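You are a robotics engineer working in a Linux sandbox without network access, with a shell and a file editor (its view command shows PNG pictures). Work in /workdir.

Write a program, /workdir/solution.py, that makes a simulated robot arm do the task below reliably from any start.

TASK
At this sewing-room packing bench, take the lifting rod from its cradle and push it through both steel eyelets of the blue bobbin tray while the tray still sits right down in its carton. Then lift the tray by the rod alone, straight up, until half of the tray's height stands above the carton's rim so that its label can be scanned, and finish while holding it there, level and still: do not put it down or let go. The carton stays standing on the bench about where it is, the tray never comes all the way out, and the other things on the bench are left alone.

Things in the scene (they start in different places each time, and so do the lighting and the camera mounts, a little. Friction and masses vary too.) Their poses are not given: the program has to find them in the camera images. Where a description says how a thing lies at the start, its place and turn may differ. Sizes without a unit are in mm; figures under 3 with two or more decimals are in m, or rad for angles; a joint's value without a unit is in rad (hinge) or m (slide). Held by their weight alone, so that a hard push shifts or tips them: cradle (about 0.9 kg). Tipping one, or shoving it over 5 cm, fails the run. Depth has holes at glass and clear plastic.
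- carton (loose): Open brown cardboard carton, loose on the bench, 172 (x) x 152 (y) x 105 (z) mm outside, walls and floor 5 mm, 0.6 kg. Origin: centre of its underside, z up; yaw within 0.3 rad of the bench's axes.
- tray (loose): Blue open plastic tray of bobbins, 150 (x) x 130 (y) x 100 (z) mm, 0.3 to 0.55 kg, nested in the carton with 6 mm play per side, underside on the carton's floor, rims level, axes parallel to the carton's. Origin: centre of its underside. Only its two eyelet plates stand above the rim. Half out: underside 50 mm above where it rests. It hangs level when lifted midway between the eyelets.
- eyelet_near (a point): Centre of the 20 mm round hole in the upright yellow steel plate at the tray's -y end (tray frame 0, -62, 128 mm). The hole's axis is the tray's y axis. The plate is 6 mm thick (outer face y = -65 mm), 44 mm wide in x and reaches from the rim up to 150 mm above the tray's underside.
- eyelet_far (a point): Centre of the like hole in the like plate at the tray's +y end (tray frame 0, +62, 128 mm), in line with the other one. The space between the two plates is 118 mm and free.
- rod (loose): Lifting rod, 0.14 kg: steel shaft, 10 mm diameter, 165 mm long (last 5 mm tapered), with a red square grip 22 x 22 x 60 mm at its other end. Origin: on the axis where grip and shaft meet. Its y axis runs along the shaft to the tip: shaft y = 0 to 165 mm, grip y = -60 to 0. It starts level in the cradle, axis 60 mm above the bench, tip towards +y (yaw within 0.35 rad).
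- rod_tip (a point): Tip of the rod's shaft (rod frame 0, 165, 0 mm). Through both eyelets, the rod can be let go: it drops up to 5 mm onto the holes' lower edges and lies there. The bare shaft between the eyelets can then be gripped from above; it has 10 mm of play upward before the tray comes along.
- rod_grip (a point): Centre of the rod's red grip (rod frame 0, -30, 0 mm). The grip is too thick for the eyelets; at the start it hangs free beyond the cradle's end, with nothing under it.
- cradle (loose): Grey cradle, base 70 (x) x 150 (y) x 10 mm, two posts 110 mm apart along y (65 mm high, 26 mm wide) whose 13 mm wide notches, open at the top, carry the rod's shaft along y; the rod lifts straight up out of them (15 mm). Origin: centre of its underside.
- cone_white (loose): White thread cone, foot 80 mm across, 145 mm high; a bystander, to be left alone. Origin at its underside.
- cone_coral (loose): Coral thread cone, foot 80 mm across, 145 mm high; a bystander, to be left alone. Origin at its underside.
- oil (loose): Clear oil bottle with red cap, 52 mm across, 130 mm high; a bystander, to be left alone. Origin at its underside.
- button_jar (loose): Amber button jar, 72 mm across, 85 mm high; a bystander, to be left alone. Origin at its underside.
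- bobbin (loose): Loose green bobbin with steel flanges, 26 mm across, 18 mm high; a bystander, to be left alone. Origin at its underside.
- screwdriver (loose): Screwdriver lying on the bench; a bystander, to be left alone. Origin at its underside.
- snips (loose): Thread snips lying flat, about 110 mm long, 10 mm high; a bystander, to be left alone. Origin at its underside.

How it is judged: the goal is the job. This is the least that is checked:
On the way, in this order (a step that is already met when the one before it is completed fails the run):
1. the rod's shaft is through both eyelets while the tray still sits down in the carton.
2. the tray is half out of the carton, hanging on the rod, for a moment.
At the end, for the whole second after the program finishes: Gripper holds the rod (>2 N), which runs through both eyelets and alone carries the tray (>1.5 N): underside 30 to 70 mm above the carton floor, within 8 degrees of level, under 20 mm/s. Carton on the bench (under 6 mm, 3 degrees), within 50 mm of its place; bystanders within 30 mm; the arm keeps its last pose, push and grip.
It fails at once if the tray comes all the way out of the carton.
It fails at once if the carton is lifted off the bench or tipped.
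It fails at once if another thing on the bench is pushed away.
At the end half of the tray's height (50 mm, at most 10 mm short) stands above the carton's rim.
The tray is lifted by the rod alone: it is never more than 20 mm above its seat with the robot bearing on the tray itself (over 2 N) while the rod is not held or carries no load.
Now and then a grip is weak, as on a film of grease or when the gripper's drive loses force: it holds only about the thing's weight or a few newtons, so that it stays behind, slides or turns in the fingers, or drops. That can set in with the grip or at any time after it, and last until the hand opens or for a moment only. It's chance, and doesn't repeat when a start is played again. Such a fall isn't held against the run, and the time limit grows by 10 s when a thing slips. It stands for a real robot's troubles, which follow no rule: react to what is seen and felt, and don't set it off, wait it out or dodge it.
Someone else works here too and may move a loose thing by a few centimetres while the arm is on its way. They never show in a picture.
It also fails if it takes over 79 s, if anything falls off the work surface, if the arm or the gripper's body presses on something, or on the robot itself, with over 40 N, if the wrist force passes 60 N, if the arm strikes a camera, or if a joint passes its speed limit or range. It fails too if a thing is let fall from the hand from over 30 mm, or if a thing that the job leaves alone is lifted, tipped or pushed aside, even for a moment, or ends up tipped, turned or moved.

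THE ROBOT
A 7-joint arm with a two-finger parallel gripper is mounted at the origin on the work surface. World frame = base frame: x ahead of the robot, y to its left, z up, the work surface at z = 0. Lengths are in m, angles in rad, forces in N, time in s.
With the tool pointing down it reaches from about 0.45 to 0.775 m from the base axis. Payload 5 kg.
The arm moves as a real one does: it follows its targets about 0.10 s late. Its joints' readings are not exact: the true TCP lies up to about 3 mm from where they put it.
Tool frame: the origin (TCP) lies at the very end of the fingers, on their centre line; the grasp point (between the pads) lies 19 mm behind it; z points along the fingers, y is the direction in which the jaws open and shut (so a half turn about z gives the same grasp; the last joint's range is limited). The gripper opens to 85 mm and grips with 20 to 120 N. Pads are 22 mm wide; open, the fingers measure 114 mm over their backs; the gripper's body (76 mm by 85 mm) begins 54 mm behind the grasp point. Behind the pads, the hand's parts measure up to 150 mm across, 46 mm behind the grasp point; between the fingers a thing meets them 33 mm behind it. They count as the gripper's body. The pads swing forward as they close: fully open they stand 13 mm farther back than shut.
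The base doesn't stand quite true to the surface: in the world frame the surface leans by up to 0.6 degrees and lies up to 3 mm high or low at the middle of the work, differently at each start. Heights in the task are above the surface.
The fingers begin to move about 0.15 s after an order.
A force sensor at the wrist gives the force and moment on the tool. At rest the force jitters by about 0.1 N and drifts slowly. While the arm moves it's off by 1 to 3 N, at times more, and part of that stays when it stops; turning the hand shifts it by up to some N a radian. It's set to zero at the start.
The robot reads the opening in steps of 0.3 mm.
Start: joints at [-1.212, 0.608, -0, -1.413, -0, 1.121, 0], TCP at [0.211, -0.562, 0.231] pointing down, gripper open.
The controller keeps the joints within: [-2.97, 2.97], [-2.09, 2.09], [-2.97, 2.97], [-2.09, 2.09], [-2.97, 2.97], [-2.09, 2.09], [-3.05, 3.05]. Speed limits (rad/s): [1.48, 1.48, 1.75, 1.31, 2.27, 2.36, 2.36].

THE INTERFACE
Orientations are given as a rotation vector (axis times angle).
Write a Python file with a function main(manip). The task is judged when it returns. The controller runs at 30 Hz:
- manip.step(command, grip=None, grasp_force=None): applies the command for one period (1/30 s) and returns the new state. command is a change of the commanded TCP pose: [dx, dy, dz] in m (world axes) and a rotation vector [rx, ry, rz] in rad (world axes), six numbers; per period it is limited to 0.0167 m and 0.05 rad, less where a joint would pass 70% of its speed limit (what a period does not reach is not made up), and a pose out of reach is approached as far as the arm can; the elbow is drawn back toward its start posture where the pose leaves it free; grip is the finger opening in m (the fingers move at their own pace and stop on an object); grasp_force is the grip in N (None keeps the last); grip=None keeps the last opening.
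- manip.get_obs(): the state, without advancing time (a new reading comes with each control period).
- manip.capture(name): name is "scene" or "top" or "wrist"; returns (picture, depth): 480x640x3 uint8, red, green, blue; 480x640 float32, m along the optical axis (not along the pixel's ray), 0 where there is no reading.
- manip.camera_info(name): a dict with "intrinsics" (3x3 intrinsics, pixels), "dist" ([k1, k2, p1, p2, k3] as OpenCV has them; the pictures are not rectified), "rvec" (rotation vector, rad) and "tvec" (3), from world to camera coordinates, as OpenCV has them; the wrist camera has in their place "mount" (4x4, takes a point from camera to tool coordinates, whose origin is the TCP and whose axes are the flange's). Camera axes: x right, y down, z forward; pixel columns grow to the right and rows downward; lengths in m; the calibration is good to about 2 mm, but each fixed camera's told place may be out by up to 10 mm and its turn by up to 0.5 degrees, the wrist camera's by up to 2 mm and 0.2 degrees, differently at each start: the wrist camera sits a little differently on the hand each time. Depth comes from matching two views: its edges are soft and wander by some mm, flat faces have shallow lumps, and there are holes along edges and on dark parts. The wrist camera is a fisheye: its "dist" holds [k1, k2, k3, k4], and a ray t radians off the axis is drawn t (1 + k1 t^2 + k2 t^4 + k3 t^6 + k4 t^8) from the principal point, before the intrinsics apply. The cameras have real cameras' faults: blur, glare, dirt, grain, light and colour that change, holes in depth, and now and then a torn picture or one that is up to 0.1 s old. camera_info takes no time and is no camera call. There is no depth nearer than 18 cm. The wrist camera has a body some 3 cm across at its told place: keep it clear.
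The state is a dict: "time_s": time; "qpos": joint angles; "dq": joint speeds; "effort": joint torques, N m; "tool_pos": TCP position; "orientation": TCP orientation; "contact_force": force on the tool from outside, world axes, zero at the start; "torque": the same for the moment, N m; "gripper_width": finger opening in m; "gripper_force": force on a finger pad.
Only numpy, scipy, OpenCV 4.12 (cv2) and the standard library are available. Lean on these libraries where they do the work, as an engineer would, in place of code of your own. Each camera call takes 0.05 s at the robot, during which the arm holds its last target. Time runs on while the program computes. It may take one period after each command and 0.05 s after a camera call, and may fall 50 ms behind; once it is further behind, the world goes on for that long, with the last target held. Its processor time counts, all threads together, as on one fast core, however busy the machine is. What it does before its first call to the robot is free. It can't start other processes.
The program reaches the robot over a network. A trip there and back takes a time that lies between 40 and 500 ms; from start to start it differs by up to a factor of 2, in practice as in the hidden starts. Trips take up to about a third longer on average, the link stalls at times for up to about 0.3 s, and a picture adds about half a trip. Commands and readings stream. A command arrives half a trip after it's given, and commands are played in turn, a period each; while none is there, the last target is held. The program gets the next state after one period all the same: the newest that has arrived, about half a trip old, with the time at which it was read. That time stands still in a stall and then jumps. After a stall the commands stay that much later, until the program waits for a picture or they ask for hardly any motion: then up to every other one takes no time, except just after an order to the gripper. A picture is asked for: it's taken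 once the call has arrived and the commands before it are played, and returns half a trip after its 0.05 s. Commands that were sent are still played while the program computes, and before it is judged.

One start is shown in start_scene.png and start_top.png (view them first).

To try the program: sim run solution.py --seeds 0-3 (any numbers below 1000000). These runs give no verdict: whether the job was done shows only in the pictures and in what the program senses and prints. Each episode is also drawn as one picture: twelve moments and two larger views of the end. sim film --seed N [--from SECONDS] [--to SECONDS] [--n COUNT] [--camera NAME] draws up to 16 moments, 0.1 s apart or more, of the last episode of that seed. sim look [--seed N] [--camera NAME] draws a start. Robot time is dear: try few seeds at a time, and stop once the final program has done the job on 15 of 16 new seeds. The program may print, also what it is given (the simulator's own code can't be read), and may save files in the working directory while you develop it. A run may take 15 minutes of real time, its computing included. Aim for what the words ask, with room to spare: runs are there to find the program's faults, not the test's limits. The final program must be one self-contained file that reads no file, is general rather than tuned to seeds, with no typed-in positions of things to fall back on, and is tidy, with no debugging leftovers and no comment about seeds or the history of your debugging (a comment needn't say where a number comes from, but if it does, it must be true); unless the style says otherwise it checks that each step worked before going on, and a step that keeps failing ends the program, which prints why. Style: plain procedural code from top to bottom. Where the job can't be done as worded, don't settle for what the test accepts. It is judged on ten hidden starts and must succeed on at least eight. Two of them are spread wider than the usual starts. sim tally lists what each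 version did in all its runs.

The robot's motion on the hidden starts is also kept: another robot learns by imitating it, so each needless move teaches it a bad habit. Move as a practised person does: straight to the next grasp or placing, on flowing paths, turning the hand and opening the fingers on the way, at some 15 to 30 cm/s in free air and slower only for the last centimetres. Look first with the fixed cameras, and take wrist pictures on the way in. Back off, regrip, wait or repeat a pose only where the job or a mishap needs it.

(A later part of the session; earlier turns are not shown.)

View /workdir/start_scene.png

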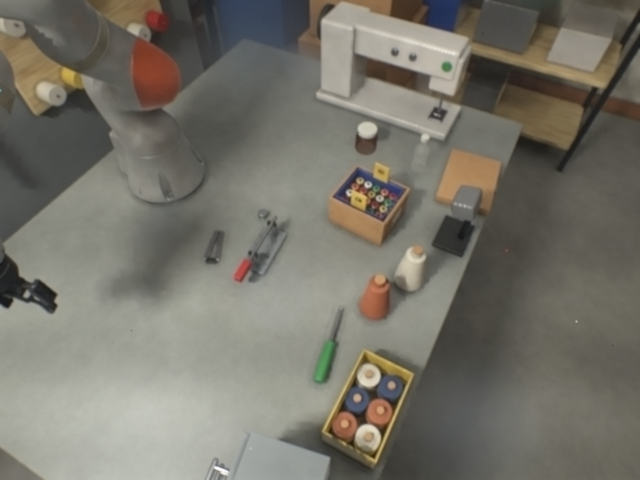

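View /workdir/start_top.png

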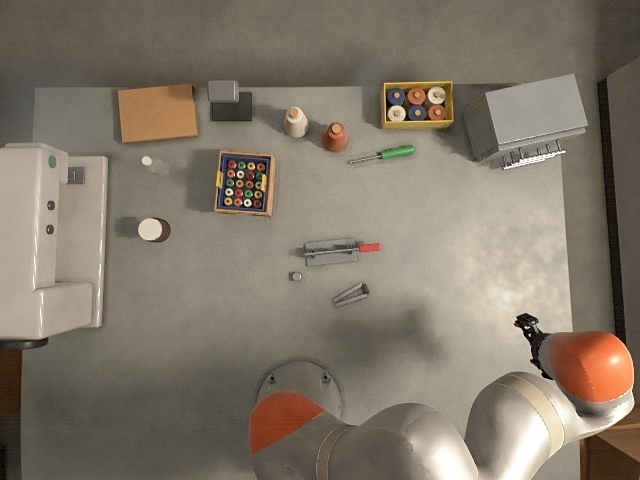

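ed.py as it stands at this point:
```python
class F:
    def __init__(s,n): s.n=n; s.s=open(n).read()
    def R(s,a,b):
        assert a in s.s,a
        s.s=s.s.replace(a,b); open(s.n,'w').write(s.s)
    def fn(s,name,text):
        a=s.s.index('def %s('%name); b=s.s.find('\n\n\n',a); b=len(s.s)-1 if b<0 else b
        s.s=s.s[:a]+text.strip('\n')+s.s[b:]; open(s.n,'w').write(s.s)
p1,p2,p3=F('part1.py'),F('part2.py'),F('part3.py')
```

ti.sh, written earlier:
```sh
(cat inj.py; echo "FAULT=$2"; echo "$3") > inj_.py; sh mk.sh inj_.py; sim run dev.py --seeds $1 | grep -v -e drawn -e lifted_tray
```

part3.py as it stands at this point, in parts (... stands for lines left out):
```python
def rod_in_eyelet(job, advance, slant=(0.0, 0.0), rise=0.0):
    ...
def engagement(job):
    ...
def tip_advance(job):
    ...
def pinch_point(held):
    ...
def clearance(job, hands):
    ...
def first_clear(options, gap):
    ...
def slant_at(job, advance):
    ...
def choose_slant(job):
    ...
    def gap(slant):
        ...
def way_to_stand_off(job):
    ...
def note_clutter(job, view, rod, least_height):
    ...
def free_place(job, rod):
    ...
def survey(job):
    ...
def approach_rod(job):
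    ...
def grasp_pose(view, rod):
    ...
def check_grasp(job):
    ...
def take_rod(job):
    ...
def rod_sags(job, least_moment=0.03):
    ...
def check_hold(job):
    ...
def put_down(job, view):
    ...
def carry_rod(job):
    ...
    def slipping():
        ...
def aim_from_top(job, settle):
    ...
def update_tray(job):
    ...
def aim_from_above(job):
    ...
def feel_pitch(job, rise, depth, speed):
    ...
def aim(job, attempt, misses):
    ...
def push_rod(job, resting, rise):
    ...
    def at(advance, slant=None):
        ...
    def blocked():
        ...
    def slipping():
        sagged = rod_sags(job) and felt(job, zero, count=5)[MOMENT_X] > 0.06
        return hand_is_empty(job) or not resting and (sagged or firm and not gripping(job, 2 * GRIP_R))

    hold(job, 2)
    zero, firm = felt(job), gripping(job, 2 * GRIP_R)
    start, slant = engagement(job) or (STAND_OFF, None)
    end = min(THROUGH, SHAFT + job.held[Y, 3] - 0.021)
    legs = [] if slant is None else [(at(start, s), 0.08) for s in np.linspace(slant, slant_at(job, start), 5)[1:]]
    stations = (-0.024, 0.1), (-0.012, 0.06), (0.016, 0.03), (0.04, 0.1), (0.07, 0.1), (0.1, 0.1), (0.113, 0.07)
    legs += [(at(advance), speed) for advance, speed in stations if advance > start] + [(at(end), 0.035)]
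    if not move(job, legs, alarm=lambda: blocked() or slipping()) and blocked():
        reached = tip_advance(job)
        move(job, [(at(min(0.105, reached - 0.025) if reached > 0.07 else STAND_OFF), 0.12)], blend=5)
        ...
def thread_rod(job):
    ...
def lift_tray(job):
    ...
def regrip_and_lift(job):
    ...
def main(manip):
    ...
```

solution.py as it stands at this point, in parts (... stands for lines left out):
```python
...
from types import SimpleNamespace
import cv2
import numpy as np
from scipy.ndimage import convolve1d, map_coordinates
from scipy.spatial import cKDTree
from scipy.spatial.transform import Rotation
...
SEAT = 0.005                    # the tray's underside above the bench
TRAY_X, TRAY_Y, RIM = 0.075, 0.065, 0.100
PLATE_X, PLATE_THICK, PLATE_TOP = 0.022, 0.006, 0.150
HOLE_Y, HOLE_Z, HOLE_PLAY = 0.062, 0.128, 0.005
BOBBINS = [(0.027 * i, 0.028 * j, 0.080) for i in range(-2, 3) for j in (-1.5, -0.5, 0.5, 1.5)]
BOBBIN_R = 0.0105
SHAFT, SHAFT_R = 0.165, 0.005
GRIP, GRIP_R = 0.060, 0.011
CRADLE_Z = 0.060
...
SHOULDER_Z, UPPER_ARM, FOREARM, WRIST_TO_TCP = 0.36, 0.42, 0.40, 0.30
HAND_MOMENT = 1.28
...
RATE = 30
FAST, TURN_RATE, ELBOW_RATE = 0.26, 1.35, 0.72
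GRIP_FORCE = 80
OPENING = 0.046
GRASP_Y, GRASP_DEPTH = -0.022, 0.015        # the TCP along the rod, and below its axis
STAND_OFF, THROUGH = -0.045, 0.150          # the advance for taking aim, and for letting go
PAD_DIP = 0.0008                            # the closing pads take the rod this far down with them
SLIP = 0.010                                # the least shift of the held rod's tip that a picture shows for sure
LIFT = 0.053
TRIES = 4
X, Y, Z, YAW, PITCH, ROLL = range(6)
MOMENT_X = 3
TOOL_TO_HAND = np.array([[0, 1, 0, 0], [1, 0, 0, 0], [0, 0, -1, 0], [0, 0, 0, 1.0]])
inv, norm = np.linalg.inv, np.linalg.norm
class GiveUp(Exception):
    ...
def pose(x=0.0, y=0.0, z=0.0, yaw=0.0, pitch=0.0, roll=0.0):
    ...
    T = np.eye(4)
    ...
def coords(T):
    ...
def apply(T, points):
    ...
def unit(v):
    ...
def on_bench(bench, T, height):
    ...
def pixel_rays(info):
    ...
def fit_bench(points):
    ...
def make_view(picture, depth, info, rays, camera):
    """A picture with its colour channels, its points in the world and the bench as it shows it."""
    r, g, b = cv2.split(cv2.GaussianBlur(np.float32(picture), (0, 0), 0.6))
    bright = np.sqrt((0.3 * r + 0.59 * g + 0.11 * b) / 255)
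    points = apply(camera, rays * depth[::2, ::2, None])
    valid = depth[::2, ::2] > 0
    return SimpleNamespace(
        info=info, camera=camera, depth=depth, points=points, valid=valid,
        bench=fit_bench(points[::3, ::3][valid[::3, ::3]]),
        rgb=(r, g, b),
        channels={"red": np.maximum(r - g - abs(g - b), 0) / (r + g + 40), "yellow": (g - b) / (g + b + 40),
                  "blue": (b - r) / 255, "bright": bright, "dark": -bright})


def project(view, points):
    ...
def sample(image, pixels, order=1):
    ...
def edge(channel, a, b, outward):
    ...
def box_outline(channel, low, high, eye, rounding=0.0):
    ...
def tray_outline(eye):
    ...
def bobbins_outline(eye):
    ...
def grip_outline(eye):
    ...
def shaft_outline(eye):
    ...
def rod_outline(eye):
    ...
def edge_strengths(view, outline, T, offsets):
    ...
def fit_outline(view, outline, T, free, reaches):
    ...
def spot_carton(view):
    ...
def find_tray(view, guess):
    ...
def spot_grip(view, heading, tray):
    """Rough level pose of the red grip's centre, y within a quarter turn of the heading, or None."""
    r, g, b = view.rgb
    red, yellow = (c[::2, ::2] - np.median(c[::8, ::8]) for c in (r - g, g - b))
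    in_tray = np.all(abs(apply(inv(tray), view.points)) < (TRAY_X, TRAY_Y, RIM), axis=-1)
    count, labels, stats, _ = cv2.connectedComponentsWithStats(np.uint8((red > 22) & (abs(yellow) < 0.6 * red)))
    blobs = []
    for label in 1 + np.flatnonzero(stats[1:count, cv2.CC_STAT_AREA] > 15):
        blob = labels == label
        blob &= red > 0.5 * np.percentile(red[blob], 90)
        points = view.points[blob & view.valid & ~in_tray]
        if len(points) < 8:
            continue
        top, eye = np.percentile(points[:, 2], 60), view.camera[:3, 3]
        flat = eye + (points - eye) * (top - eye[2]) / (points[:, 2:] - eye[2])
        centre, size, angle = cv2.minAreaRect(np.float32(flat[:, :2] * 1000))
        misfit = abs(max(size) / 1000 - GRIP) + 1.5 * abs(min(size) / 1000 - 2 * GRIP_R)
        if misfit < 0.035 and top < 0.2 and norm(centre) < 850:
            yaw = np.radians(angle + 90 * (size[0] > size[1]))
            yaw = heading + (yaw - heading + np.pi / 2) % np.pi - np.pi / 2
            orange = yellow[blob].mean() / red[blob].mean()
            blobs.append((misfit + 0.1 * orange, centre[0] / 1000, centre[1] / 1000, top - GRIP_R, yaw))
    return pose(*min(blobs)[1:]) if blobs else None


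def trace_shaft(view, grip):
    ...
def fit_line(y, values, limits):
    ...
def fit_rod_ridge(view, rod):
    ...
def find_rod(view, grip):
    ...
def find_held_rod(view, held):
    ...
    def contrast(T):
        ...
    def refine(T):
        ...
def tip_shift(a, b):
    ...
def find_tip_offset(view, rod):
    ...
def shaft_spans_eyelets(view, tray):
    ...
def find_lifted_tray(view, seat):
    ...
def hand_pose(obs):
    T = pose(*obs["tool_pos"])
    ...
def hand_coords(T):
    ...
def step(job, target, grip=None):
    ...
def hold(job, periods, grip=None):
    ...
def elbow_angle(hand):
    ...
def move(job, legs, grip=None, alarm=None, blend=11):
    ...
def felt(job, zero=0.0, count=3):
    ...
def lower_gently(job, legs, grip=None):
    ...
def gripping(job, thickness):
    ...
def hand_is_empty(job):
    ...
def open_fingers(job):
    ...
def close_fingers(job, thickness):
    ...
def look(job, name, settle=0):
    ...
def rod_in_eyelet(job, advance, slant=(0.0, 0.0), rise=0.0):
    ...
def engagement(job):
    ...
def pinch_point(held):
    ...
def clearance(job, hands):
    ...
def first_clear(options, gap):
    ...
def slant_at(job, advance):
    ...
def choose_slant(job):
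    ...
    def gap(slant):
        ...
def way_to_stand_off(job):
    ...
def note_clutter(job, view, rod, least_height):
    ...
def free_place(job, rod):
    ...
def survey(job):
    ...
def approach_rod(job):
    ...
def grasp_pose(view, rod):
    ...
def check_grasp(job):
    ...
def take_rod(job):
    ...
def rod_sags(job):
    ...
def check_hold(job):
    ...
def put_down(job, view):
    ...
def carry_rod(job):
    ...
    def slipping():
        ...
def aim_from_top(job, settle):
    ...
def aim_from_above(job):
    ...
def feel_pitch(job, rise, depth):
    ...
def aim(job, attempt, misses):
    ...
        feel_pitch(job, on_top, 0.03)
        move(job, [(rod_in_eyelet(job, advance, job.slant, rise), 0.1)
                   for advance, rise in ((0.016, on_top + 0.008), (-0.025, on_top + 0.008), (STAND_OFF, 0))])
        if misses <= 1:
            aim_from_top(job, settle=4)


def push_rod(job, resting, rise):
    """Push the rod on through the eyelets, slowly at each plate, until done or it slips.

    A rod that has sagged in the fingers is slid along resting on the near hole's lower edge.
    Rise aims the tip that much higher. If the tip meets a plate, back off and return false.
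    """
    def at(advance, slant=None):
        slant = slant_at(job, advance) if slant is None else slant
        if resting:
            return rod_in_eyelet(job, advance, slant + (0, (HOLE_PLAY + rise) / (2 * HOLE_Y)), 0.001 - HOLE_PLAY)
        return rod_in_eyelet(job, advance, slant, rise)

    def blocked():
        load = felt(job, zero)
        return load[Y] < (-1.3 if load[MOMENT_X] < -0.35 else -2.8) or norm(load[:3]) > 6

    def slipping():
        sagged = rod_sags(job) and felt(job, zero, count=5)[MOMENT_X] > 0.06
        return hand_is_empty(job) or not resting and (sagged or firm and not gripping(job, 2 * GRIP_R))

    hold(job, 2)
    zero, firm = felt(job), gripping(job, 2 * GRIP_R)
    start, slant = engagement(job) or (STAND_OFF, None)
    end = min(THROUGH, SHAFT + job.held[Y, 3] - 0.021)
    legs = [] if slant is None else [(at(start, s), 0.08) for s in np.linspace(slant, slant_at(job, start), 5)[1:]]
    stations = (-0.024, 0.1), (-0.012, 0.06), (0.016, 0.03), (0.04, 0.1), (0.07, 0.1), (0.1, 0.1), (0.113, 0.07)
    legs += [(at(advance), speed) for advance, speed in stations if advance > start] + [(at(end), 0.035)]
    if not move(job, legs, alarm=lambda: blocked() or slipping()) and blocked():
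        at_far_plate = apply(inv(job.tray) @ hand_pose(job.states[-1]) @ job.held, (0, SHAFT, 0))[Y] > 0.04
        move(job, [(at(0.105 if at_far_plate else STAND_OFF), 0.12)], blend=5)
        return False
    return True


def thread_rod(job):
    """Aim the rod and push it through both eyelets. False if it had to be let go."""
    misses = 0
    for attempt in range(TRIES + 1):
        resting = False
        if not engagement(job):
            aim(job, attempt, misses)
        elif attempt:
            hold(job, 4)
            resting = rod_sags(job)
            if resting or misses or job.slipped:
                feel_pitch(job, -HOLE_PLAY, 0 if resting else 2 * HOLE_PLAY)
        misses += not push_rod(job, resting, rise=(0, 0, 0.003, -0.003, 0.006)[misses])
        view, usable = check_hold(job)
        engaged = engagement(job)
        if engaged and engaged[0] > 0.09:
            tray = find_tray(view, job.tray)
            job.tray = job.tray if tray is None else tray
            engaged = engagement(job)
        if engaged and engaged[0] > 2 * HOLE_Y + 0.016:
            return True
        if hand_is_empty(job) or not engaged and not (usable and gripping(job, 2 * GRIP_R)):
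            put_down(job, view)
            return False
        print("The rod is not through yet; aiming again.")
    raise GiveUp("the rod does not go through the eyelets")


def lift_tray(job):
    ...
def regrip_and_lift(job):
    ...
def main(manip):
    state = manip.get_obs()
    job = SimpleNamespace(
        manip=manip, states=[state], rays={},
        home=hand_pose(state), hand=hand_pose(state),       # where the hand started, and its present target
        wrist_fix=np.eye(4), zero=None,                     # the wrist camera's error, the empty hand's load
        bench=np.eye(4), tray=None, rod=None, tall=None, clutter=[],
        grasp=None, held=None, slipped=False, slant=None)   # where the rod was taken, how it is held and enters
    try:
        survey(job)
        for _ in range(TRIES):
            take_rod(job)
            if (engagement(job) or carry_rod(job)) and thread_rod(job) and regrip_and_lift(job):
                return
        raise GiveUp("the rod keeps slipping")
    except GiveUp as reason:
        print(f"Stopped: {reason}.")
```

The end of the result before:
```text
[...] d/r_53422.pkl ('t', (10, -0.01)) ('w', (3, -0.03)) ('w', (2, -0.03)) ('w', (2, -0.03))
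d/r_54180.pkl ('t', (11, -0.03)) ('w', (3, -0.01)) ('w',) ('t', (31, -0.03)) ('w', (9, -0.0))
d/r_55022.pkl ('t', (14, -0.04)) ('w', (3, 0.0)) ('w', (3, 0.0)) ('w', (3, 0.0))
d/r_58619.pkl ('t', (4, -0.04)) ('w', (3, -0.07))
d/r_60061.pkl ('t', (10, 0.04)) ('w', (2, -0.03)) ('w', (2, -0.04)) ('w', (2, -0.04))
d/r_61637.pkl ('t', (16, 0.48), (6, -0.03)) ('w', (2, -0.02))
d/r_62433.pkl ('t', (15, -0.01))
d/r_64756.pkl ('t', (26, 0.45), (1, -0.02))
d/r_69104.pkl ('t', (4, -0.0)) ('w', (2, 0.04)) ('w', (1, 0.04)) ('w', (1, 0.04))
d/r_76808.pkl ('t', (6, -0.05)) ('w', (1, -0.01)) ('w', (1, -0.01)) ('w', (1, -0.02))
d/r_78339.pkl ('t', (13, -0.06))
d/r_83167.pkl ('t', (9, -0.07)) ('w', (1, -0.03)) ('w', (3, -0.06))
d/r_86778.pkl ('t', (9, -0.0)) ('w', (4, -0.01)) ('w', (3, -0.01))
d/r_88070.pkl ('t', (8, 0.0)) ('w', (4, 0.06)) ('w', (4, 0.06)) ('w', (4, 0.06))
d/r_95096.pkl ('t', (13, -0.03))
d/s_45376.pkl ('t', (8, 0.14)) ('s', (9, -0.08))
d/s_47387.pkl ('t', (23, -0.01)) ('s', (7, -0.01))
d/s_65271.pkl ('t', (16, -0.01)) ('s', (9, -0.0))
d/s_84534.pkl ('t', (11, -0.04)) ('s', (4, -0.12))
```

```bash
cd /workdir; python3 - <<'E'
from ed import *
p1.R("info=info, camera=camera, depth","info=info, camera=camera, rays=rays, depth")
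p1.R("if len(points) < 8:","if len(points) < max(3, np.sum(blob & view.valid) / 2):")
p1.R('''        flat = eye + (points - eye) * (top - eye[2]) / (points[:, 2:] - eye[2])
''','''        rays = view.rays[blob] @ view.camera[:3, :3].T
        flat = eye + rays * (top - eye[2]) / rays[:, 2:]
''')
p1.R('''        if misfit < 0.035 and top < 0.2 and norm(centre) < 850:
''','''        orange = yellow[blob].mean() / red[blob].mean()
        if misfit < 0.035 and orange < 0.35 and top < 0.2 and norm(centre) < 830:
''')
p1.R("            orange = yellow[blob].mean() / red[blob].mean()\n            blobs","            blobs")
p3.fn('thread_rod','''
def take_stock_in_eyelet(job, misses):
    """After a push was cut short, learn the rod's pitch anew. True if it rests on the near hole's edge."""
    advance = tip_advance(job)
    if advance > 2 * HOLE_Y:
        return False
    if advance > 0.112:
        withdraw(job, 0.105)
    hold(job, 6)
    resting = rod_sags(job, least_moment=0.065)
    if resting or misses or gripping(job, 2 * GRIP_R):
        feel_pitch(job, -HOLE_PLAY, 0 if resting else 2 * HOLE_PLAY, 0.005)
    return resting


def thread_rod(job):
    """Aim the rod and push it through both eyelets. False if it had to be let go."""
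    misses = 0
    for attempt in range(TRIES + 1):
        resting = False
        if not engagement(job):
            aim(job, attempt, misses)
        elif attempt:
            resting = take_stock_in_eyelet(job, misses)
        misses += not push_rod(job, resting, rise=(0, 0, 0.003, -0.003, 0.006)[misses])
        if tip_advance(job) < 0.02:
            view, usable = check_hold(job)
            usable = engagement(job) or usable and gripping(job, 2 * GRIP_R)
        else:
            view, usable = update_tray(job) if tip_advance(job) > 0.1 else look(job, "wrist", settle=4), True
        if hand_is_empty(job) or not usable:
            put_down(job, view)
            return False
        if engagement(job) and tip_advance(job) > 2 * HOLE_Y + 0.016:
            return True
        print("The rod is not through yet; aiming again.")
        if not engagement(job):
            withdraw(job, STAND_OFF)
    raise GiveUp("the rod does not go through the eyelets")
''')
p3.R('''def push_rod''','''def withdraw(job, advance):
    """Draw the rod back along its own axis to the given advance."""
    back = pose(y=min(0, advance - tip_advance(job)))
    move(job, [(job.hand @ job.held @ back @ inv(job.held), 0.12)], blend=5)


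def push_rod''')
p3.R("move(job, [(at(min(0.105, reached - 0.025) if reached > 0.07 else STAND_OFF), 0.12)], blend=5)","withdraw(job, min(0.108, reached - 0.02) if reached > 0.07 else STAND_OFF)")
E
sh ti.sh 32 "('push_rod',52,.02195,999)"; sh ti.sh 35 "('push_rod',36,.02195,12)" "
def find_tip_offset(v,r): return None
"; sim tally | tail -3; sed -n '/^# -* the robot/,$p' solution.py
```

```text
seed 32: ran (27.74 s, 0.8 s of it while the program computed)
  peaks (forces smoothed over 0.04 s; joint_speed as a share of its limit): {'wrist_N': 5.36, 'joint_speed': 0.41}
  printed:
    rec 36748
    0.2 tray [538.9 260.3   9.5  67.1   5.4  -2.4] 0.98
    3.3 rod [ 538.9 -219.9   62.8   66.9   -2.7    0.8] 0.52
    5.1 e_slant [0. 0.] 0.46
    5.9 held_rod ([22.4, 11.6, -57.3], 12) 0.22
    6.5 held_rod ([22.5, 11.6, -55.1], 12) 0.62
    The rod has shifted in the fingers.
    8.9 held_rod ([22.6, 11.8, -55.9], 0) 0.68
    9.1 tray [538.9 260.4   9.2  67.3   5.5  -1.9] 0.98
    9.1 tip_offset [-2.5 21.9  0.3] 0.98
    14.8 tray [538.9 260.4   9.   67.7   5.5  -1.3] 0.97
    14.8 tip_offset [-3.  22.8  0.1] 0.97
    INJECT 16.55 ('push_rod', 52, 0.02195, 999)
    The rod is not through yet; aiming again.
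    20.3 tray ('rel', [0.8, 2.6, 0.5, -6.1]) 0.62
    22.4 tray ('rel', [0.2, 0.3, 0.4, 0.3]) 0.61
    Holding the tray 53 mm up, 0.6 degrees off level.
1 run
seed 35: ran (24.42 s, 0.57 s of it while the program computed)
  peaks (forces smoothed over 0.04 s; joint_speed as a share of its limit): {'wrist_N': 5.07, 'joint_speed': 0.41}
  printed:
    rec 47712
    0.2 tray [466.5 195.7  25.6 400.3   8.1  -0.3] 0.97
    3.1 rod [ 462.5 -154.3   61.7 -223.     1.     7.1] 0.7
    5.3 e_slant [0. 0.] 0.68
    7.3 held_rod ([22.4, 14.2, 7.4], 1) 0.59
    7.6 tray [466.5 195.7  25.8 399.4   8.5  -1.1] 0.97
    7.9 tray [466.6 195.7  25.7 400.2   8.4  -1.4] 0.97
    Taking a closer look at the eyelets.
    9.8 tray ('rel', [1.9, -3.3, -17.1, -7.5]) 0.54
    INJECT 12.5167 ('push_rod', 36, 0.02195, 12)
    13.3 held_rod ([22.2, 13.2, -26.1], 5) 0.58
    The rod is not through yet; aiming again.
    17.1 tray ('rel', [0.5, 0.4, -0.5, 1.6]) 0.56
    19.0 tray ('rel', [0.2, 0.0, 0.8, -1.0]) 0.54
    Holding the tray 51 mm up, 0.7 degrees off level.
1 run
version 17, dev.py: 1 runs, on seeds 32; peak wrist force 5 N, highest fall 0 mm, largest shift of a thing to be left alone 0 mm
version 18, dev.py: 1 runs, on seeds 35; peak wrist force 5 N, highest fall 0 mm, largest shift of a thing to be left alone 0 mm
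The program as it stands hasn't run.
# ---------------------------------------------------------------- the robot

def hand_pose(obs):
    T = pose(*obs["tool_pos"])
    T[:3, :3] = Rotation.from_rotvec(np.array(obs["orientation"])).as_matrix()
    return T @ TOOL_TO_HAND


def hand_coords(T):
    """Coordinates of a hand pose, with the yaw counted from the middle of the last joint's range."""
    c = coords(T)
    middle = np.arctan2(c[Y], c[X]) - np.pi / 2
    c[YAW] = middle + (c[YAW] - middle + np.pi) % (2 * np.pi) - np.pi
    return c


def step(job, target, grip=None):
    turn = Rotation.from_matrix(target[:3, :3] @ job.hand[:3, :3].T).as_rotvec()
    command = np.r_[target[:3, 3] - job.hand[:3, 3], turn]
    job.states.append(job.manip.step(command, grip, None if grip is None else GRIP_FORCE))
    job.hand = target


def hold(job, periods, grip=None):
    for _ in range(periods):
        step(job, job.hand, grip)
        grip = None


def elbow_angle(hand):
    span = norm(apply(hand, (0, 0, WRIST_TO_TCP)) - (0, 0, SHOULDER_Z))
    return np.arccos(min(1, (span**2 - UPPER_ARM**2 - FOREARM**2) / (2 * UPPER_ARM * FOREARM)))


def move(job, legs, grip=None, alarm=None, blend=11):
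    """Flow through legs of (hand pose, speed), rounding the corners. False if the alarm stopped it."""
    knots, times = [hand_coords(job.hand)], [0.0]
    for goal, speed in legs:
        for knot in np.linspace(knots[-1], hand_coords(goal), 6)[1:]:
            change, bend = knot - knots[-1], elbow_angle(pose(*knot)) - elbow_angle(pose(*knots[-1]))
            span = max(norm(change[:3]) / speed, norm(change[3:]) / TURN_RATE, abs(bend) / ELBOW_RATE, 1e-4)
            knots.append(knot)
            times.append(times[-1] + span * RATE)
    ticks = np.arange(1 - blend // 2, np.ceil(times[-1]) + blend // 2 + 1)
    window = np.hanning(blend + 2)[1:-1]
    path = np.stack([np.interp(ticks, times, c) for c in np.transpose(knots)], axis=1)
    for point in convolve1d(path, window / window.sum(), axis=0, mode="nearest"):
        step(job, pose(*point), grip)
        grip = None
        if alarm and alarm():
            return False
    return True


def felt(job, zero=0.0, count=3):
    """Force and moment in the hand's axes, less zero: the median of the last readings."""
    hand = hand_pose(job.states[-1])
    readings = [np.r_[s["contact_force"], s["torque"]] for s in job.states[-count:]]
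    load = (np.median(readings, axis=0).reshape(2, 3) @ hand[:3, :3]).ravel()
    load[MOMENT_X] += HAND_MOMENT * hand[Z, Y]
    return load - zero


def lower_gently(job, legs, grip=None):
    """Move down; on meeting something, go back to just above where it was felt and return false."""
    zero = felt(job)
    if move(job, legs, grip, alarm=lambda: np.any(abs(felt(job, zero)[:3]) > (8, 8, 12))):
        return True
    move(job, [(pose(z=0.002) @ hand_pose(job.states[-3]), FAST)], blend=3)
    return False


def gripping(job, thickness):
    """Whether the pads press firmly on something of about this thickness."""
    state = job.states[-1]
    return -0.006 < state["gripper_width"] - thickness < 0.003 and state["gripper_force"] > GRIP_FORCE / 2


def hand_is_empty(job):
    return job.states[-1]["gripper_width"] < 0.004 or job.states[-1]["gripper_force"] < 0.5


def open_fingers(job):
    hold(job, 9, grip=OPENING)


def close_fingers(job, thickness):
    """Grip, noting the empty hand's load just before the pads touch. True if the grip is firm."""
    hold(job, 8, grip=0.0)
    job.zero = felt(job, count=7)
    for _ in range(RATE):
        hold(job, 1)
        if gripping(job, thickness):
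            return True
    return False


def look(job, name, settle=0):
    """Take a picture with the arm at rest, after some periods for it to catch up with its target."""
    for periods in settle, 5:
        hold(job, periods)
        picture, depth = job.manip.capture(name)
        job.states.append(job.manip.get_obs())
        hand = hand_pose(job.states[-1])
        shortfall = coords(inv(job.hand) @ hand)
        if norm(shortfall[:3]) < 0.0008 and norm(shortfall[3:]) < 0.005:
            break
    else:
        job.hand = hand         # the controller does not make up what it cut from a move
    info = job.manip.camera_info(name)
    if name == "wrist":
        camera = hand @ job.wrist_fix @ TOOL_TO_HAND @ info["mount"]
    else:
        camera = pose(*info["tvec"])
        camera[:3, :3] = cv2.Rodrigues(np.array(info["rvec"]))[0]
        camera = inv(camera)
    if name not in job.rays:
        job.rays[name] = pixel_rays(info)
    view = make_view(picture, depth, info, job.rays[name], camera)
    view.hand = hand
    if view.bench is None:
        view.bench = job.bench
    elif name == "wrist":
        job.bench = view.bench
    return view


# ---------------------------------------------------------------- planning the rod's way

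def rod_in_eyelet(job, advance, slant=(0.0, 0.0), rise=0.0):
    """The hand's pose that puts the rod's axis through the near eyelet at a slant (yaw, pitch)."""
    return job.tray @ pose(0, -HOLE_Y, HOLE_Z + rise, *slant) @ pose(y=advance - SHAFT) @ inv(job.held)


def engagement(job):
    """The held rod's advance and slant if it is in the near eyelet, else None."""
    rod = inv(job.tray) @ job.hand @ job.held
    hole = apply(inv(rod), (0, -HOLE_Y, HOLE_Z))
    inside = norm(hole[[X, Z]]) < 0.012 and -0.005 < hole[Y] < SHAFT - 0.003
    return (SHAFT - hole[Y], coords(rod)[[YAW, PITCH]]) if inside else None


def tip_advance(job):
    return apply(inv(job.tray) @ job.hand @ job.held, (0, SHAFT, 0))[Y] + HOLE_Y


def pinch_point(held):
    """The point of the rod's axis about which it turns in the fingers: along the rod, and in the hand."""
    along = apply(inv(held), (0, 0, GRASP_DEPTH))[Y]
    return along, apply(held, (0, along, 0))


def clearance(job, hands):
    """The least gap between the tall things on the bench and the hand with its rod along a path."""
    balls = [(*apply(job.held, (0, y, 0)), SHAFT_R if y > 0 else 1.4 * GRIP_R) for y in np.linspace(-0.05, SHAFT, 12)]
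    balls += [(s * x, 0, z, r) for s in (-1, 1) for x, z, r in ((0.018, 0.012, 0.016), (0.04, 0.07, 0.035))]
    balls = np.array(balls)
    path = np.vstack([np.linspace(hand_coords(a), hand_coords(b), 16) for a, b in zip(hands, hands[1:])])
    gaps = job.tall.query([apply(pose(*c), balls[:, :3]) for c in path], distance_upper_bound=0.07)[0]
    return np.min(gaps - balls[:, 3])


def first_clear(options, gap):
    """The first option that leaves a safe gap, or else the one that leaves the widest."""
    gaps = []
    for option in options:
        gaps.append(gap(option))
        if gaps[-1] > 0.022:
            return option
    if max(gaps) < 0:
        raise GiveUp("there is no clear way for the rod into the eyelets")
    return options[np.argmax(gaps)]


def slant_at(job, advance):
    """The rod straightens out while its tip is between the plates."""
    return job.slant * np.interp(advance, (0.04, 0.10), (1, 0))


def choose_slant(job):
    """Enter straight if there is room and reach for it, else at the least slant that gives them."""
    def gap(slant):
        hands = [rod_in_eyelet(job, advance, slant) for advance in (STAND_OFF, 0.04)]
        reach_left = 0.045 * (elbow_angle(hands[0]) - 0.2)
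        return min(clearance(job, hands), reach_left)

    slants = [np.array([yaw, -pitch]) for yaw in (0, -0.1, 0.1, -0.2, 0.2) for pitch in (0, 0.1, 0.2, 0.3)]
    return first_clear(sorted(slants, key=norm), gap)


def way_to_stand_off(job):
    """Legs that lift the rod and carry it, no higher than needed, to just before the near eyelet."""
    goal = rod_in_eyelet(job, STAND_OFF, job.slant)
    level = on_bench(job.bench, job.hand @ job.held, SEAT + HOLE_Z) @ inv(job.held)
    lowest = level[Z, 3] + 0.05 * (tip_advance(job) > -0.018)
    ways = []
    for height in lowest + np.array([0, 0.03, 0.06, 0.09]):
        up, over = level.copy(), goal.copy()
        up[Z, 3], over[Z, 3] = max(height, job.hand[Z, 3]), max(height, goal[Z, 3])
        ways.append([(up, 0.15), (over, FAST), (goal, 0.15)])
    return first_clear(ways, lambda way: clearance(job, [job.hand] + [leg[0] for leg in way]))


def note_clutter(job, view, rod, least_height):
    """Remember where things other than the rod lie on the bench."""
    points = view.points[::2, ::2][view.valid[::2, ::2]]
    off_rod = norm(apply(inv(rod), points)[:, [X, Z]], axis=1) > 0.025
    height = apply(inv(view.bench), points)[:, Z]
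    job.clutter.append(points[off_rod & (height > least_height) & (height < 0.2), :2])


def free_place(job, rod):
    """A pose in which the rod can lie on the bare bench with its tip near where it is now."""
    clutter = cKDTree(np.vstack(job.clutter))
    tip = apply(rod, (0, SHAFT, 0))
    shape = [(0, y, 0) for y in np.linspace(-GRIP, SHAFT, 16)] + [(x, GRASP_Y, 0) for x in (-0.03, 0.03)]
    options = []
    for dx, dy, turn in (np.array(list(np.ndindex(7, 7, 5))) - (3, 5, 2)) * (0.03, 0.03, 0.25):
        place = pose(tip[X] + dx, tip[Y] + dy, 0, coords(rod)[YAW] + turn) @ pose(y=-SHAFT)
        spots = np.vstack([apply(place, shape), np.linspace(tip, tip + (dx, dy, 0), 5)])
        crowding = np.sum(1 - np.minimum(clutter.query(spots[:, :2], distance_upper_bound=0.025)[0] / 0.025, 1))
        palm = apply(place, (0, GRASP_Y, 0.1))
        awkward = not 0.4 < norm(palm[:2]) < 0.76 or job.tall.query(palm)[0] < 0.09
        options.append((crowding + 10 * awkward + 6 * np.hypot(dx, dy) + 0.5 * abs(turn), place))
    return on_bench(job.bench, min(options, key=lambda option: option[0])[1], GRIP_R)


# ---------------------------------------------------------------- the steps of the job

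def survey(job):
    """Find the tray, the rod and the tall things in the top view."""
    for _ in range(TRIES):
        view = look(job, "top")
        job.tray = find_tray(view, spot_carton(view))
        grip = None if job.tray is None else spot_grip(view, 0.0, job.tray)
        if grip is not None:
            break
    else:
        raise GiveUp("the top camera does not show the " + ("tray" if job.tray is None else "rod"))
    job.rod = grip @ pose(y=GRIP / 2)
    points = view.points[view.valid]
    height = apply(inv(view.bench), points)[:, Z]
    off_carton = np.any(abs(apply(inv(job.tray), points)[:, :2]) > (TRAY_X + 0.025, TRAY_Y + 0.025), axis=1)
    off_robot = (norm(points[:, :2] - job.hand[:2, 3], axis=1) > 0.15) & (norm(points[:, :2], axis=1) > 0.25)
    job.tall = cKDTree(points[off_carton & off_robot & (height > 0.095) & (height < 0.25)])
    note_clutter(job, view, job.rod, 0.016)


def approach_rod(job):
    """Bring the open hand over the rod's grip and find the rod in the wrist view."""
    extra = 0.0
    for _ in range(TRIES + 1):
        height = max(CRADLE_Z, apply(job.rod, [(0, -GRIP, 0), (0, 0.1, 0)])[:, Z].max()) + 0.08 + extra
        above = on_bench(job.bench, job.rod @ pose(y=GRASP_Y - 0.01), height)
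        way = np.linspace(job.hand[:3, 3], above[:3, 3], 12)
        if job.tall.query(way)[0].min() < 0.06 or norm((way - job.tray[:3, 3])[:, :2], axis=1).min() < 0.13:
            above[Z, 3] = max(above[Z, 3], 0.185)
        clear = pose(z=max(0, above[Z, 3] - job.hand[Z, 3])) @ job.hand
        move(job, [(clear, 0.18), (above, FAST)], grip=OPENING + 0.012, blend=15)
        view = look(job, "wrist", settle=4)
        grip = spot_grip(view, coords(job.rod)[YAW], job.tray)
        rod = None if grip is None else find_rod(view, grip)
        if rod is not None:
            tray = find_tray(view, job.tray) if norm((rod - job.tray)[:2, 3]) < 0.17 else None
            job.rod, job.tray = rod, job.tray if tray is None else tray
            note_clutter(job, view, rod, 0.005)
            return view
        if extra:       # not found from higher up either: clear the top camera's view
            move(job, [(pose(z=0.03) @ job.hand, FAST), (job.home, FAST)], blend=15)
            survey(job)
        elif grip is not None:
            job.rod = grip @ pose(y=GRIP / 2)
        extra = 0.0 if extra else 0.04
    raise GiveUp("the wrist camera does not show the rod")


def grasp_pose(view, rod):
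    """Square on the grip, as deep as what lies under the fingers allows."""
    pitch = coords(rod)[PITCH]
    centre = rod @ pose(y=GRASP_Y, pitch=np.clip(pitch, -0.4, 0.5) - pitch)
    x, y, z = apply(inv(centre), view.points[view.valid]).T
    below = z[(abs(x) > GRIP_R + 0.011) & (abs(x) < OPENING / 2 + 0.012) & (abs(y) < 0.013)]
    floor = max(np.percentile(below, 95) if len(below) else -1, -coords(inv(view.bench) @ centre)[Z])
    return centre @ pose(z=np.clip(floor + 0.003, -GRASP_DEPTH, 0.003))


def check_grasp(job):
    """See how the rod sits in the hand that has just closed on it. False if not as planned.

    The jaws centre the rod, so its sideways offset at the pads is the wrist camera's own error.
    """
    for _ in range(2):
        view = look(job, "wrist")
        rod, share = fit_outline(view, rod_outline, view.hand @ job.held, [X, Y, YAW], (12, 8, 4, 3))
        seen = coords(inv(view.hand) @ rod)
        if share > 0.3 and abs(seen[X]) < 0.004 and abs(seen[YAW]) < 0.04:
            centring = pose(x=-seen[X] - seen[Y] * seen[YAW])
            job.held, job.wrist_fix = centring @ pose(*seen), centring @ job.wrist_fix
            return True
    return False


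def take_rod(job):
    """Grip the rod where it lies."""
    for _ in range(TRIES):
        view = approach_rod(job)
        job.grasp = grasp_pose(view, job.rod)
        job.held, job.slipped = pose(z=-PAD_DIP) @ inv(job.grasp) @ job.rod, False
        in_cradle = np.allclose(job.rod, on_bench(view.bench, job.rod, CRADLE_Z), atol=1e-4)
        if (lower_gently(job, [(job.grasp @ pose(z=0.04), 0.2), (job.grasp, 0.1)], grip=OPENING)
                and close_fingers(job, 2 * GRIP_R) and (not in_cradle or check_grasp(job))):
            if gripping(job, 2 * GRIP_R):
                return
            print("The grip on the rod has gone weak; gripping afresh.")
            open_fingers(job)
            if close_fingers(job, 2 * GRIP_R):
                return
        print("The grasp on the rod did not take; trying again.")
        open_fingers(job)
    raise GiveUp("the rod cannot be gripped")


def rod_sags(job, least_moment=0.03):
    """Whether the overhanging rod's moment has left the wrist; the hand's own inertia is taken off."""
    load = felt(job, job.zero, count=5)
    return load[MOMENT_X] - 0.055 * load[Y] > -least_moment


def check_hold(job):
    """Look at the held rod, and update its pose if two pictures show that it has slipped.

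    Returns the view, and whether the rod still sits well enough in the fingers to go on.
    """
    for settle in 4, 3:
        view = look(job, "wrist", settle)
        if hand_is_empty(job):
            return view, False
        held = find_held_rod(view, job.held)
        if held is not None and tip_shift(held, job.held) < SLIP:
            return view, True
    if held is None:
        return view, False
    print("The rod has shifted in the fingers.")
    job.held, job.slipped = held, True
    fingertips = inv(held)[:3, 3]
    return view, abs(coords(held)[PITCH]) < 0.35 and fingertips[Z] < -0.002 and -GRIP < fingertips[Y] < 0


def put_down(job, view):
    """After a slip, rest the rod where it came from or on the bare bench, and open the hand.

    The hand stops a little high, as the rod may have sunk in the fingers.
    """
    rod = job.hand @ job.held
    if hand_is_empty(job):
        print("The rod has dropped; picking it up again.")
        grip = spot_grip(view, coords(rod)[YAW], job.tray)
        job.rod = rod if grip is None else grip @ pose(y=GRIP / 2)
        return
    print("Setting the rod down to grip it afresh.")
    pinch, pivot = pinch_point(job.held)
    spare = np.clip(0.02 - pivot[Z], 0.012, 0.02)
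    away = coords(inv(job.grasp) @ job.hand)
    if abs(away[X]) < 0.012 and abs(away[Y]) < 0.012 and away[Z] < 0.08:
        legs = [(job.grasp @ pose(z=z), 0.08) for z in (max(away[Z] - 0.02, spare), spare) if z < away[Z]]
    else:
        note_clutter(job, view, rod, 0.005)
        job.rod = free_place(job, rod)
        length, lowest = SHAFT - pinch, pivot[Z] + spare + 0.003 - GRIP_R
        height = np.clip(apply(inv(job.rod) @ job.hand, pivot)[Z], lowest, 0.9 * length)
        arc = zip(np.linspace(height, lowest, 5), (0.1, 0.1, 0.1, 0.08, 0.05))
        legs = [(job.rod @ pose(y=SHAFT - np.sqrt(length**2 - z**2), z=z) @ pose(*-pivot), speed) for z, speed in arc]
    lower_gently(job, legs)
    open_fingers(job)


def carry_rod(job):
    """Carry the rod to just before the near eyelet. False if it had to be let go."""
    def slipping():
        lifted = norm(job.states[-3]["tool_pos"] - job.grasp[:3, 3]) > 0.008
        return not gripping(job, 2 * GRIP_R) or lifted and (
            norm(felt(job, job.zero)[:3]) > 10 or trust_moment and rod_sags(job))

    job.slant = choose_slant(job)
    for trust_moment in True, True, False:
        arrived = move(job, way_to_stand_off(job), alarm=slipping, blend=15)
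        view, usable = check_hold(job)
        if not usable or not gripping(job, 2 * GRIP_R) or job.slipped and rod_sags(job):
            break
        if arrived:
            return True
    put_down(job, view)
    return False


def aim_from_top(job, settle):
    """Place the tray relative to the rod's tip, both seen in one top view. False if either is unclear."""
    for _ in range(2):
        view = look(job, "top", settle)
        rod = job.hand @ job.held
        tray = find_tray(view, job.tray)
        offset = find_tip_offset(view, view.bench @ inv(job.bench) @ rod)
        if tray is not None and offset is not None:
            job.tray = pose(*-offset) @ job.bench @ inv(view.bench) @ tray
            job.tray = on_bench(job.bench, job.tray, SEAT)
            return True
    return False


def update_tray(job):
    """Find the tray below the hand with the wrist camera; returns the view."""
    for settle in 4, 0, 0:
        view = look(job, "wrist", settle)
        tray = find_tray(view, job.tray)
        if tray is not None:
            job.tray = tray
            return view
    raise GiveUp("the wrist camera does not show the tray")


def aim_from_above(job):
    """Take the rod over the tray for a close look, and come back before the near eyelet."""
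    print("Taking a closer look at the eyelets.")
    move(job, [(rod_in_eyelet(job, STAND_OFF, rise=0.075), 0.18), (rod_in_eyelet(job, 0.11, rise=0.075), FAST)])
    update_tray(job)
    move(job, [(rod_in_eyelet(job, STAND_OFF, rise=0.075), FAST), (rod_in_eyelet(job, STAND_OFF, job.slant), 0.15)])


def feel_pitch(job, rise, depth, speed):
    """Learn the rod's pitch in the hand by letting its shaft down on an edge of the near plate.

    Lying on that edge, its axis is rise above the eyelet's centre. It is let down by depth at most.
    """
    hold(job, 8)
    zero = felt(job, count=5)
    if depth and move(job, [(pose(z=-depth) @ job.hand, speed)], alarm=lambda: felt(job, zero)[MOMENT_X] > 0.06, blend=3):
        return
    pivot = pinch_point(job.held)[1]
    to_edge = apply(inv(hand_pose(job.states[-2])) @ job.tray, (0, -HOLE_Y, HOLE_Z + rise)) - pivot
    swing = np.arctan2(to_edge[Z], to_edge[Y]) - coords(job.held)[PITCH]
    job.held, job.slipped = pose(*pivot, pitch=swing) @ pose(*-pivot) @ job.held, False


def aim(job, attempt, misses):
    """Find the eyelets from just before them. After a slip or a miss, feel for the tip's height too."""
    if attempt:
        move(job, [(rod_in_eyelet(job, STAND_OFF, job.slant), 0.1)])
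    if misses > 1 or not aim_from_top(job, settle=4 if attempt else 0):
        aim_from_above(job)
    if misses or job.slipped:
        on_top = PLATE_TOP - HOLE_Z + SHAFT_R
        move(job, [(rod_in_eyelet(job, advance, job.slant, on_top + 0.015), 0.1) for advance in (STAND_OFF, 0.016)])
        feel_pitch(job, on_top, 0.03, 0.008)
        move(job, [(rod_in_eyelet(job, advance, job.slant, rise), 0.1)
                   for advance, rise in ((0.016, on_top + 0.008), (-0.025, on_top + 0.008), (STAND_OFF, 0))])
        if misses <= 1:
            aim_from_top(job, settle=4)


def withdraw(job, advance):
    """Draw the rod back along its own axis to the given advance."""
    back = pose(y=min(0, advance - tip_advance(job)))
    move(job, [(job.hand @ job.held @ back @ inv(job.held), 0.12)], blend=5)


def push_rod(job, resting, rise):
    """Push the rod on through the eyelets, slowly at each plate, until done or it slips.

    A rod that has sagged in the fingers is slid along resting on the near hole's lower edge.
    Rise aims the tip that much higher. If the tip meets a plate, back off and return false.
    """
    def at(advance, slant=None):
        slant = slant_at(job, advance) if slant is None else slant
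        if resting:
            return rod_in_eyelet(job, advance, slant + (0, (HOLE_PLAY + rise) / (2 * HOLE_Y)), 0.001 - HOLE_PLAY)
        return rod_in_eyelet(job, advance, slant, rise)

    def blocked():
        load = felt(job, zero)
        return load[Y] < (-1.3 if load[MOMENT_X] < -0.35 else -2.8) or norm(load[:3]) > 6

    def slipping():
        sagged = rod_sags(job) and felt(job, zero, count=5)[MOMENT_X] > 0.06
        return hand_is_empty(job) or not resting and (sagged or firm and not gripping(job, 2 * GRIP_R))

    hold(job, 2)
    zero, firm = felt(job), gripping(job, 2 * GRIP_R)
    start, slant = engagement(job) or (STAND_OFF, None)
    end = min(THROUGH, SHAFT + job.held[Y, 3] - 0.021)
    legs = [] if slant is None else [(at(start, s), 0.08) for s in np.linspace(slant, slant_at(job, start), 5)[1:]]
    stations = (-0.024, 0.1), (-0.012, 0.06), (0.016, 0.03), (0.04, 0.1), (0.07, 0.1), (0.1, 0.1), (0.113, 0.07)
    legs += [(at(advance), speed) for advance, speed in stations if advance > start] + [(at(end), 0.035)]
    if not move(job, legs, alarm=lambda: blocked() or slipping()) and blocked():
        reached = tip_advance(job)
        withdraw(job, min(0.108, reached - 0.02) if reached > 0.07 else STAND_OFF)
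        return False
    return True


def take_stock_in_eyelet(job, misses):
    """After a push was cut short, learn the rod's pitch anew. True if it rests on the near hole's edge."""
    advance = tip_advance(job)
    if advance > 2 * HOLE_Y:
        return False
    if advance > 0.112:
        withdraw(job, 0.105)
    hold(job, 6)
    resting = rod_sags(job, least_moment=0.065)
    if resting or misses or gripping(job, 2 * GRIP_R):
        feel_pitch(job, -HOLE_PLAY, 0 if resting else 2 * HOLE_PLAY, 0.005)
    return resting


def thread_rod(job):
    """Aim the rod and push it through both eyelets. False if it had to be let go."""
    misses = 0
    for attempt in range(TRIES + 1):
        resting = False
        if not engagement(job):
            aim(job, attempt, misses)
        elif attempt:
            resting = take_stock_in_eyelet(job, misses)
        misses += not push_rod(job, resting, rise=(0, 0, 0.003, -0.003, 0.006)[misses])
        if tip_advance(job) < 0.02:
            view, usable = check_hold(job)
            usable = engagement(job) or usable and gripping(job, 2 * GRIP_R)
        else:
            view, usable = update_tray(job) if tip_advance(job) > 0.1 else look(job, "wrist", settle=4), True
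        if hand_is_empty(job) or not usable:
            put_down(job, view)
            return False
        if engagement(job) and tip_advance(job) > 2 * HOLE_Y + 0.016:
            return True
        print("The rod is not through yet; aiming again.")
        if not engagement(job):
            withdraw(job, STAND_OFF)
    raise GiveUp("the rod does not go through the eyelets")


def lift_tray(job):
    """Lift the gripped shaft straight up. True once the tray hangs half out, level and still."""
    move(job, [(job.hand @ pose(z=2 * HOLE_PLAY + 0.004), 0.04), (job.hand @ pose(z=2 * HOLE_PLAY + LIFT), 0.08)],
         alarm=lambda: not gripping(job, 2 * SHAFT_R) or felt(job, job.zero)[Z] < -12, blend=15)
    hold(job, 4)
    seen, deadline = [], job.states[-1]["time_s"] + 8
    while job.states[-1]["time_s"] < deadline:
        tray = find_lifted_tray(look(job, "wrist"), job.tray)
        if tray is None:
            continue
        seen.append(tray)
        if not gripping(job, 2 * SHAFT_R) or abs(tray[Z] - LIFT) > 0.006 or norm(tray[PITCH:]) > 0.09:
            break
        sway = np.ptp(seen[-3:], axis=0)
        if len(seen) >= 3 and norm(sway[:2]) < 0.0018 and sway[Z] < 0.0008:
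            tilt = np.degrees(norm(tray[PITCH:]))
            print(f"Holding the tray {1000 * tray[Z]:.0f} mm up, {tilt:.1f} degrees off level.")
            return True
    print("The tray does not hang as it should; gripping the shaft afresh.")
    if not hand_is_empty(job) and felt(job, job.zero)[Z] < -2.5:
        raised = coords(inv(job.tray) @ job.hand)[Z] + GRASP_DEPTH - HOLE_Z - HOLE_PLAY
        height = min(raised, seen[-1][Z]) if seen else raised - 0.01
        lower_gently(job, [(job.hand @ pose(z=-max(0, height)), 0.07)])
    return False


def regrip_and_lift(job):
    """Let the rod lie in the eyelets, grip it midway between them and lift. False if it is not through."""
    open_fingers(job)
    above = job.tray @ pose(y=-0.015, z=PLATE_TOP + 0.02)
    move(job, [(pose(z=above[Z, 3] - job.hand[Z, 3]) @ job.hand, 0.18), (above, 0.2)])
    for _ in range(TRIES):
        if not any(shaft_spans_eyelets(update_tray(job), job.tray) for _ in range(3)):
            print("The rod is not seen lying through both eyelets; taking it again.")
            job.rod = job.tray @ pose(y=THROUGH - HOLE_Y - SHAFT, z=HOLE_Z)
            return False
        middle = job.tray @ pose(z=HOLE_Z - HOLE_PLAY - GRASP_DEPTH)
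        lined_up = middle @ pose(z=0.6 * (job.hand[Z, 3] - middle[Z, 3]))
        if lower_gently(job, [(lined_up, 0.15), (middle, 0.1)]) and close_fingers(job, 2 * SHAFT_R) and lift_tray(job):
            return True
        open_fingers(job)
    raise GiveUp("the tray cannot be held up by the rod")


def main(manip):
    state = manip.get_obs()
    job = SimpleNamespace(
        manip=manip, states=[state], rays={},
        home=hand_pose(state), hand=hand_pose(state),       # where the hand started, and its present target
        wrist_fix=np.eye(4), zero=None,                     # the wrist camera's error, the empty hand's load
        bench=np.eye(4), tray=None, rod=None, tall=None, clutter=[],
        grasp=None, held=None, slipped=False, slant=None)   # where the rod was taken, how it is held and enters
    try:
        survey(job)
        for _ in range(TRIES):
            take_rod(job)
            if (engagement(job) or carry_rod(job)) and thread_rod(job) and regrip_and_lift(job):
                return
        raise GiveUp("the rod keeps slipping")
    except GiveUp as reason:
        print(f"Stopped: {reason}.")
```

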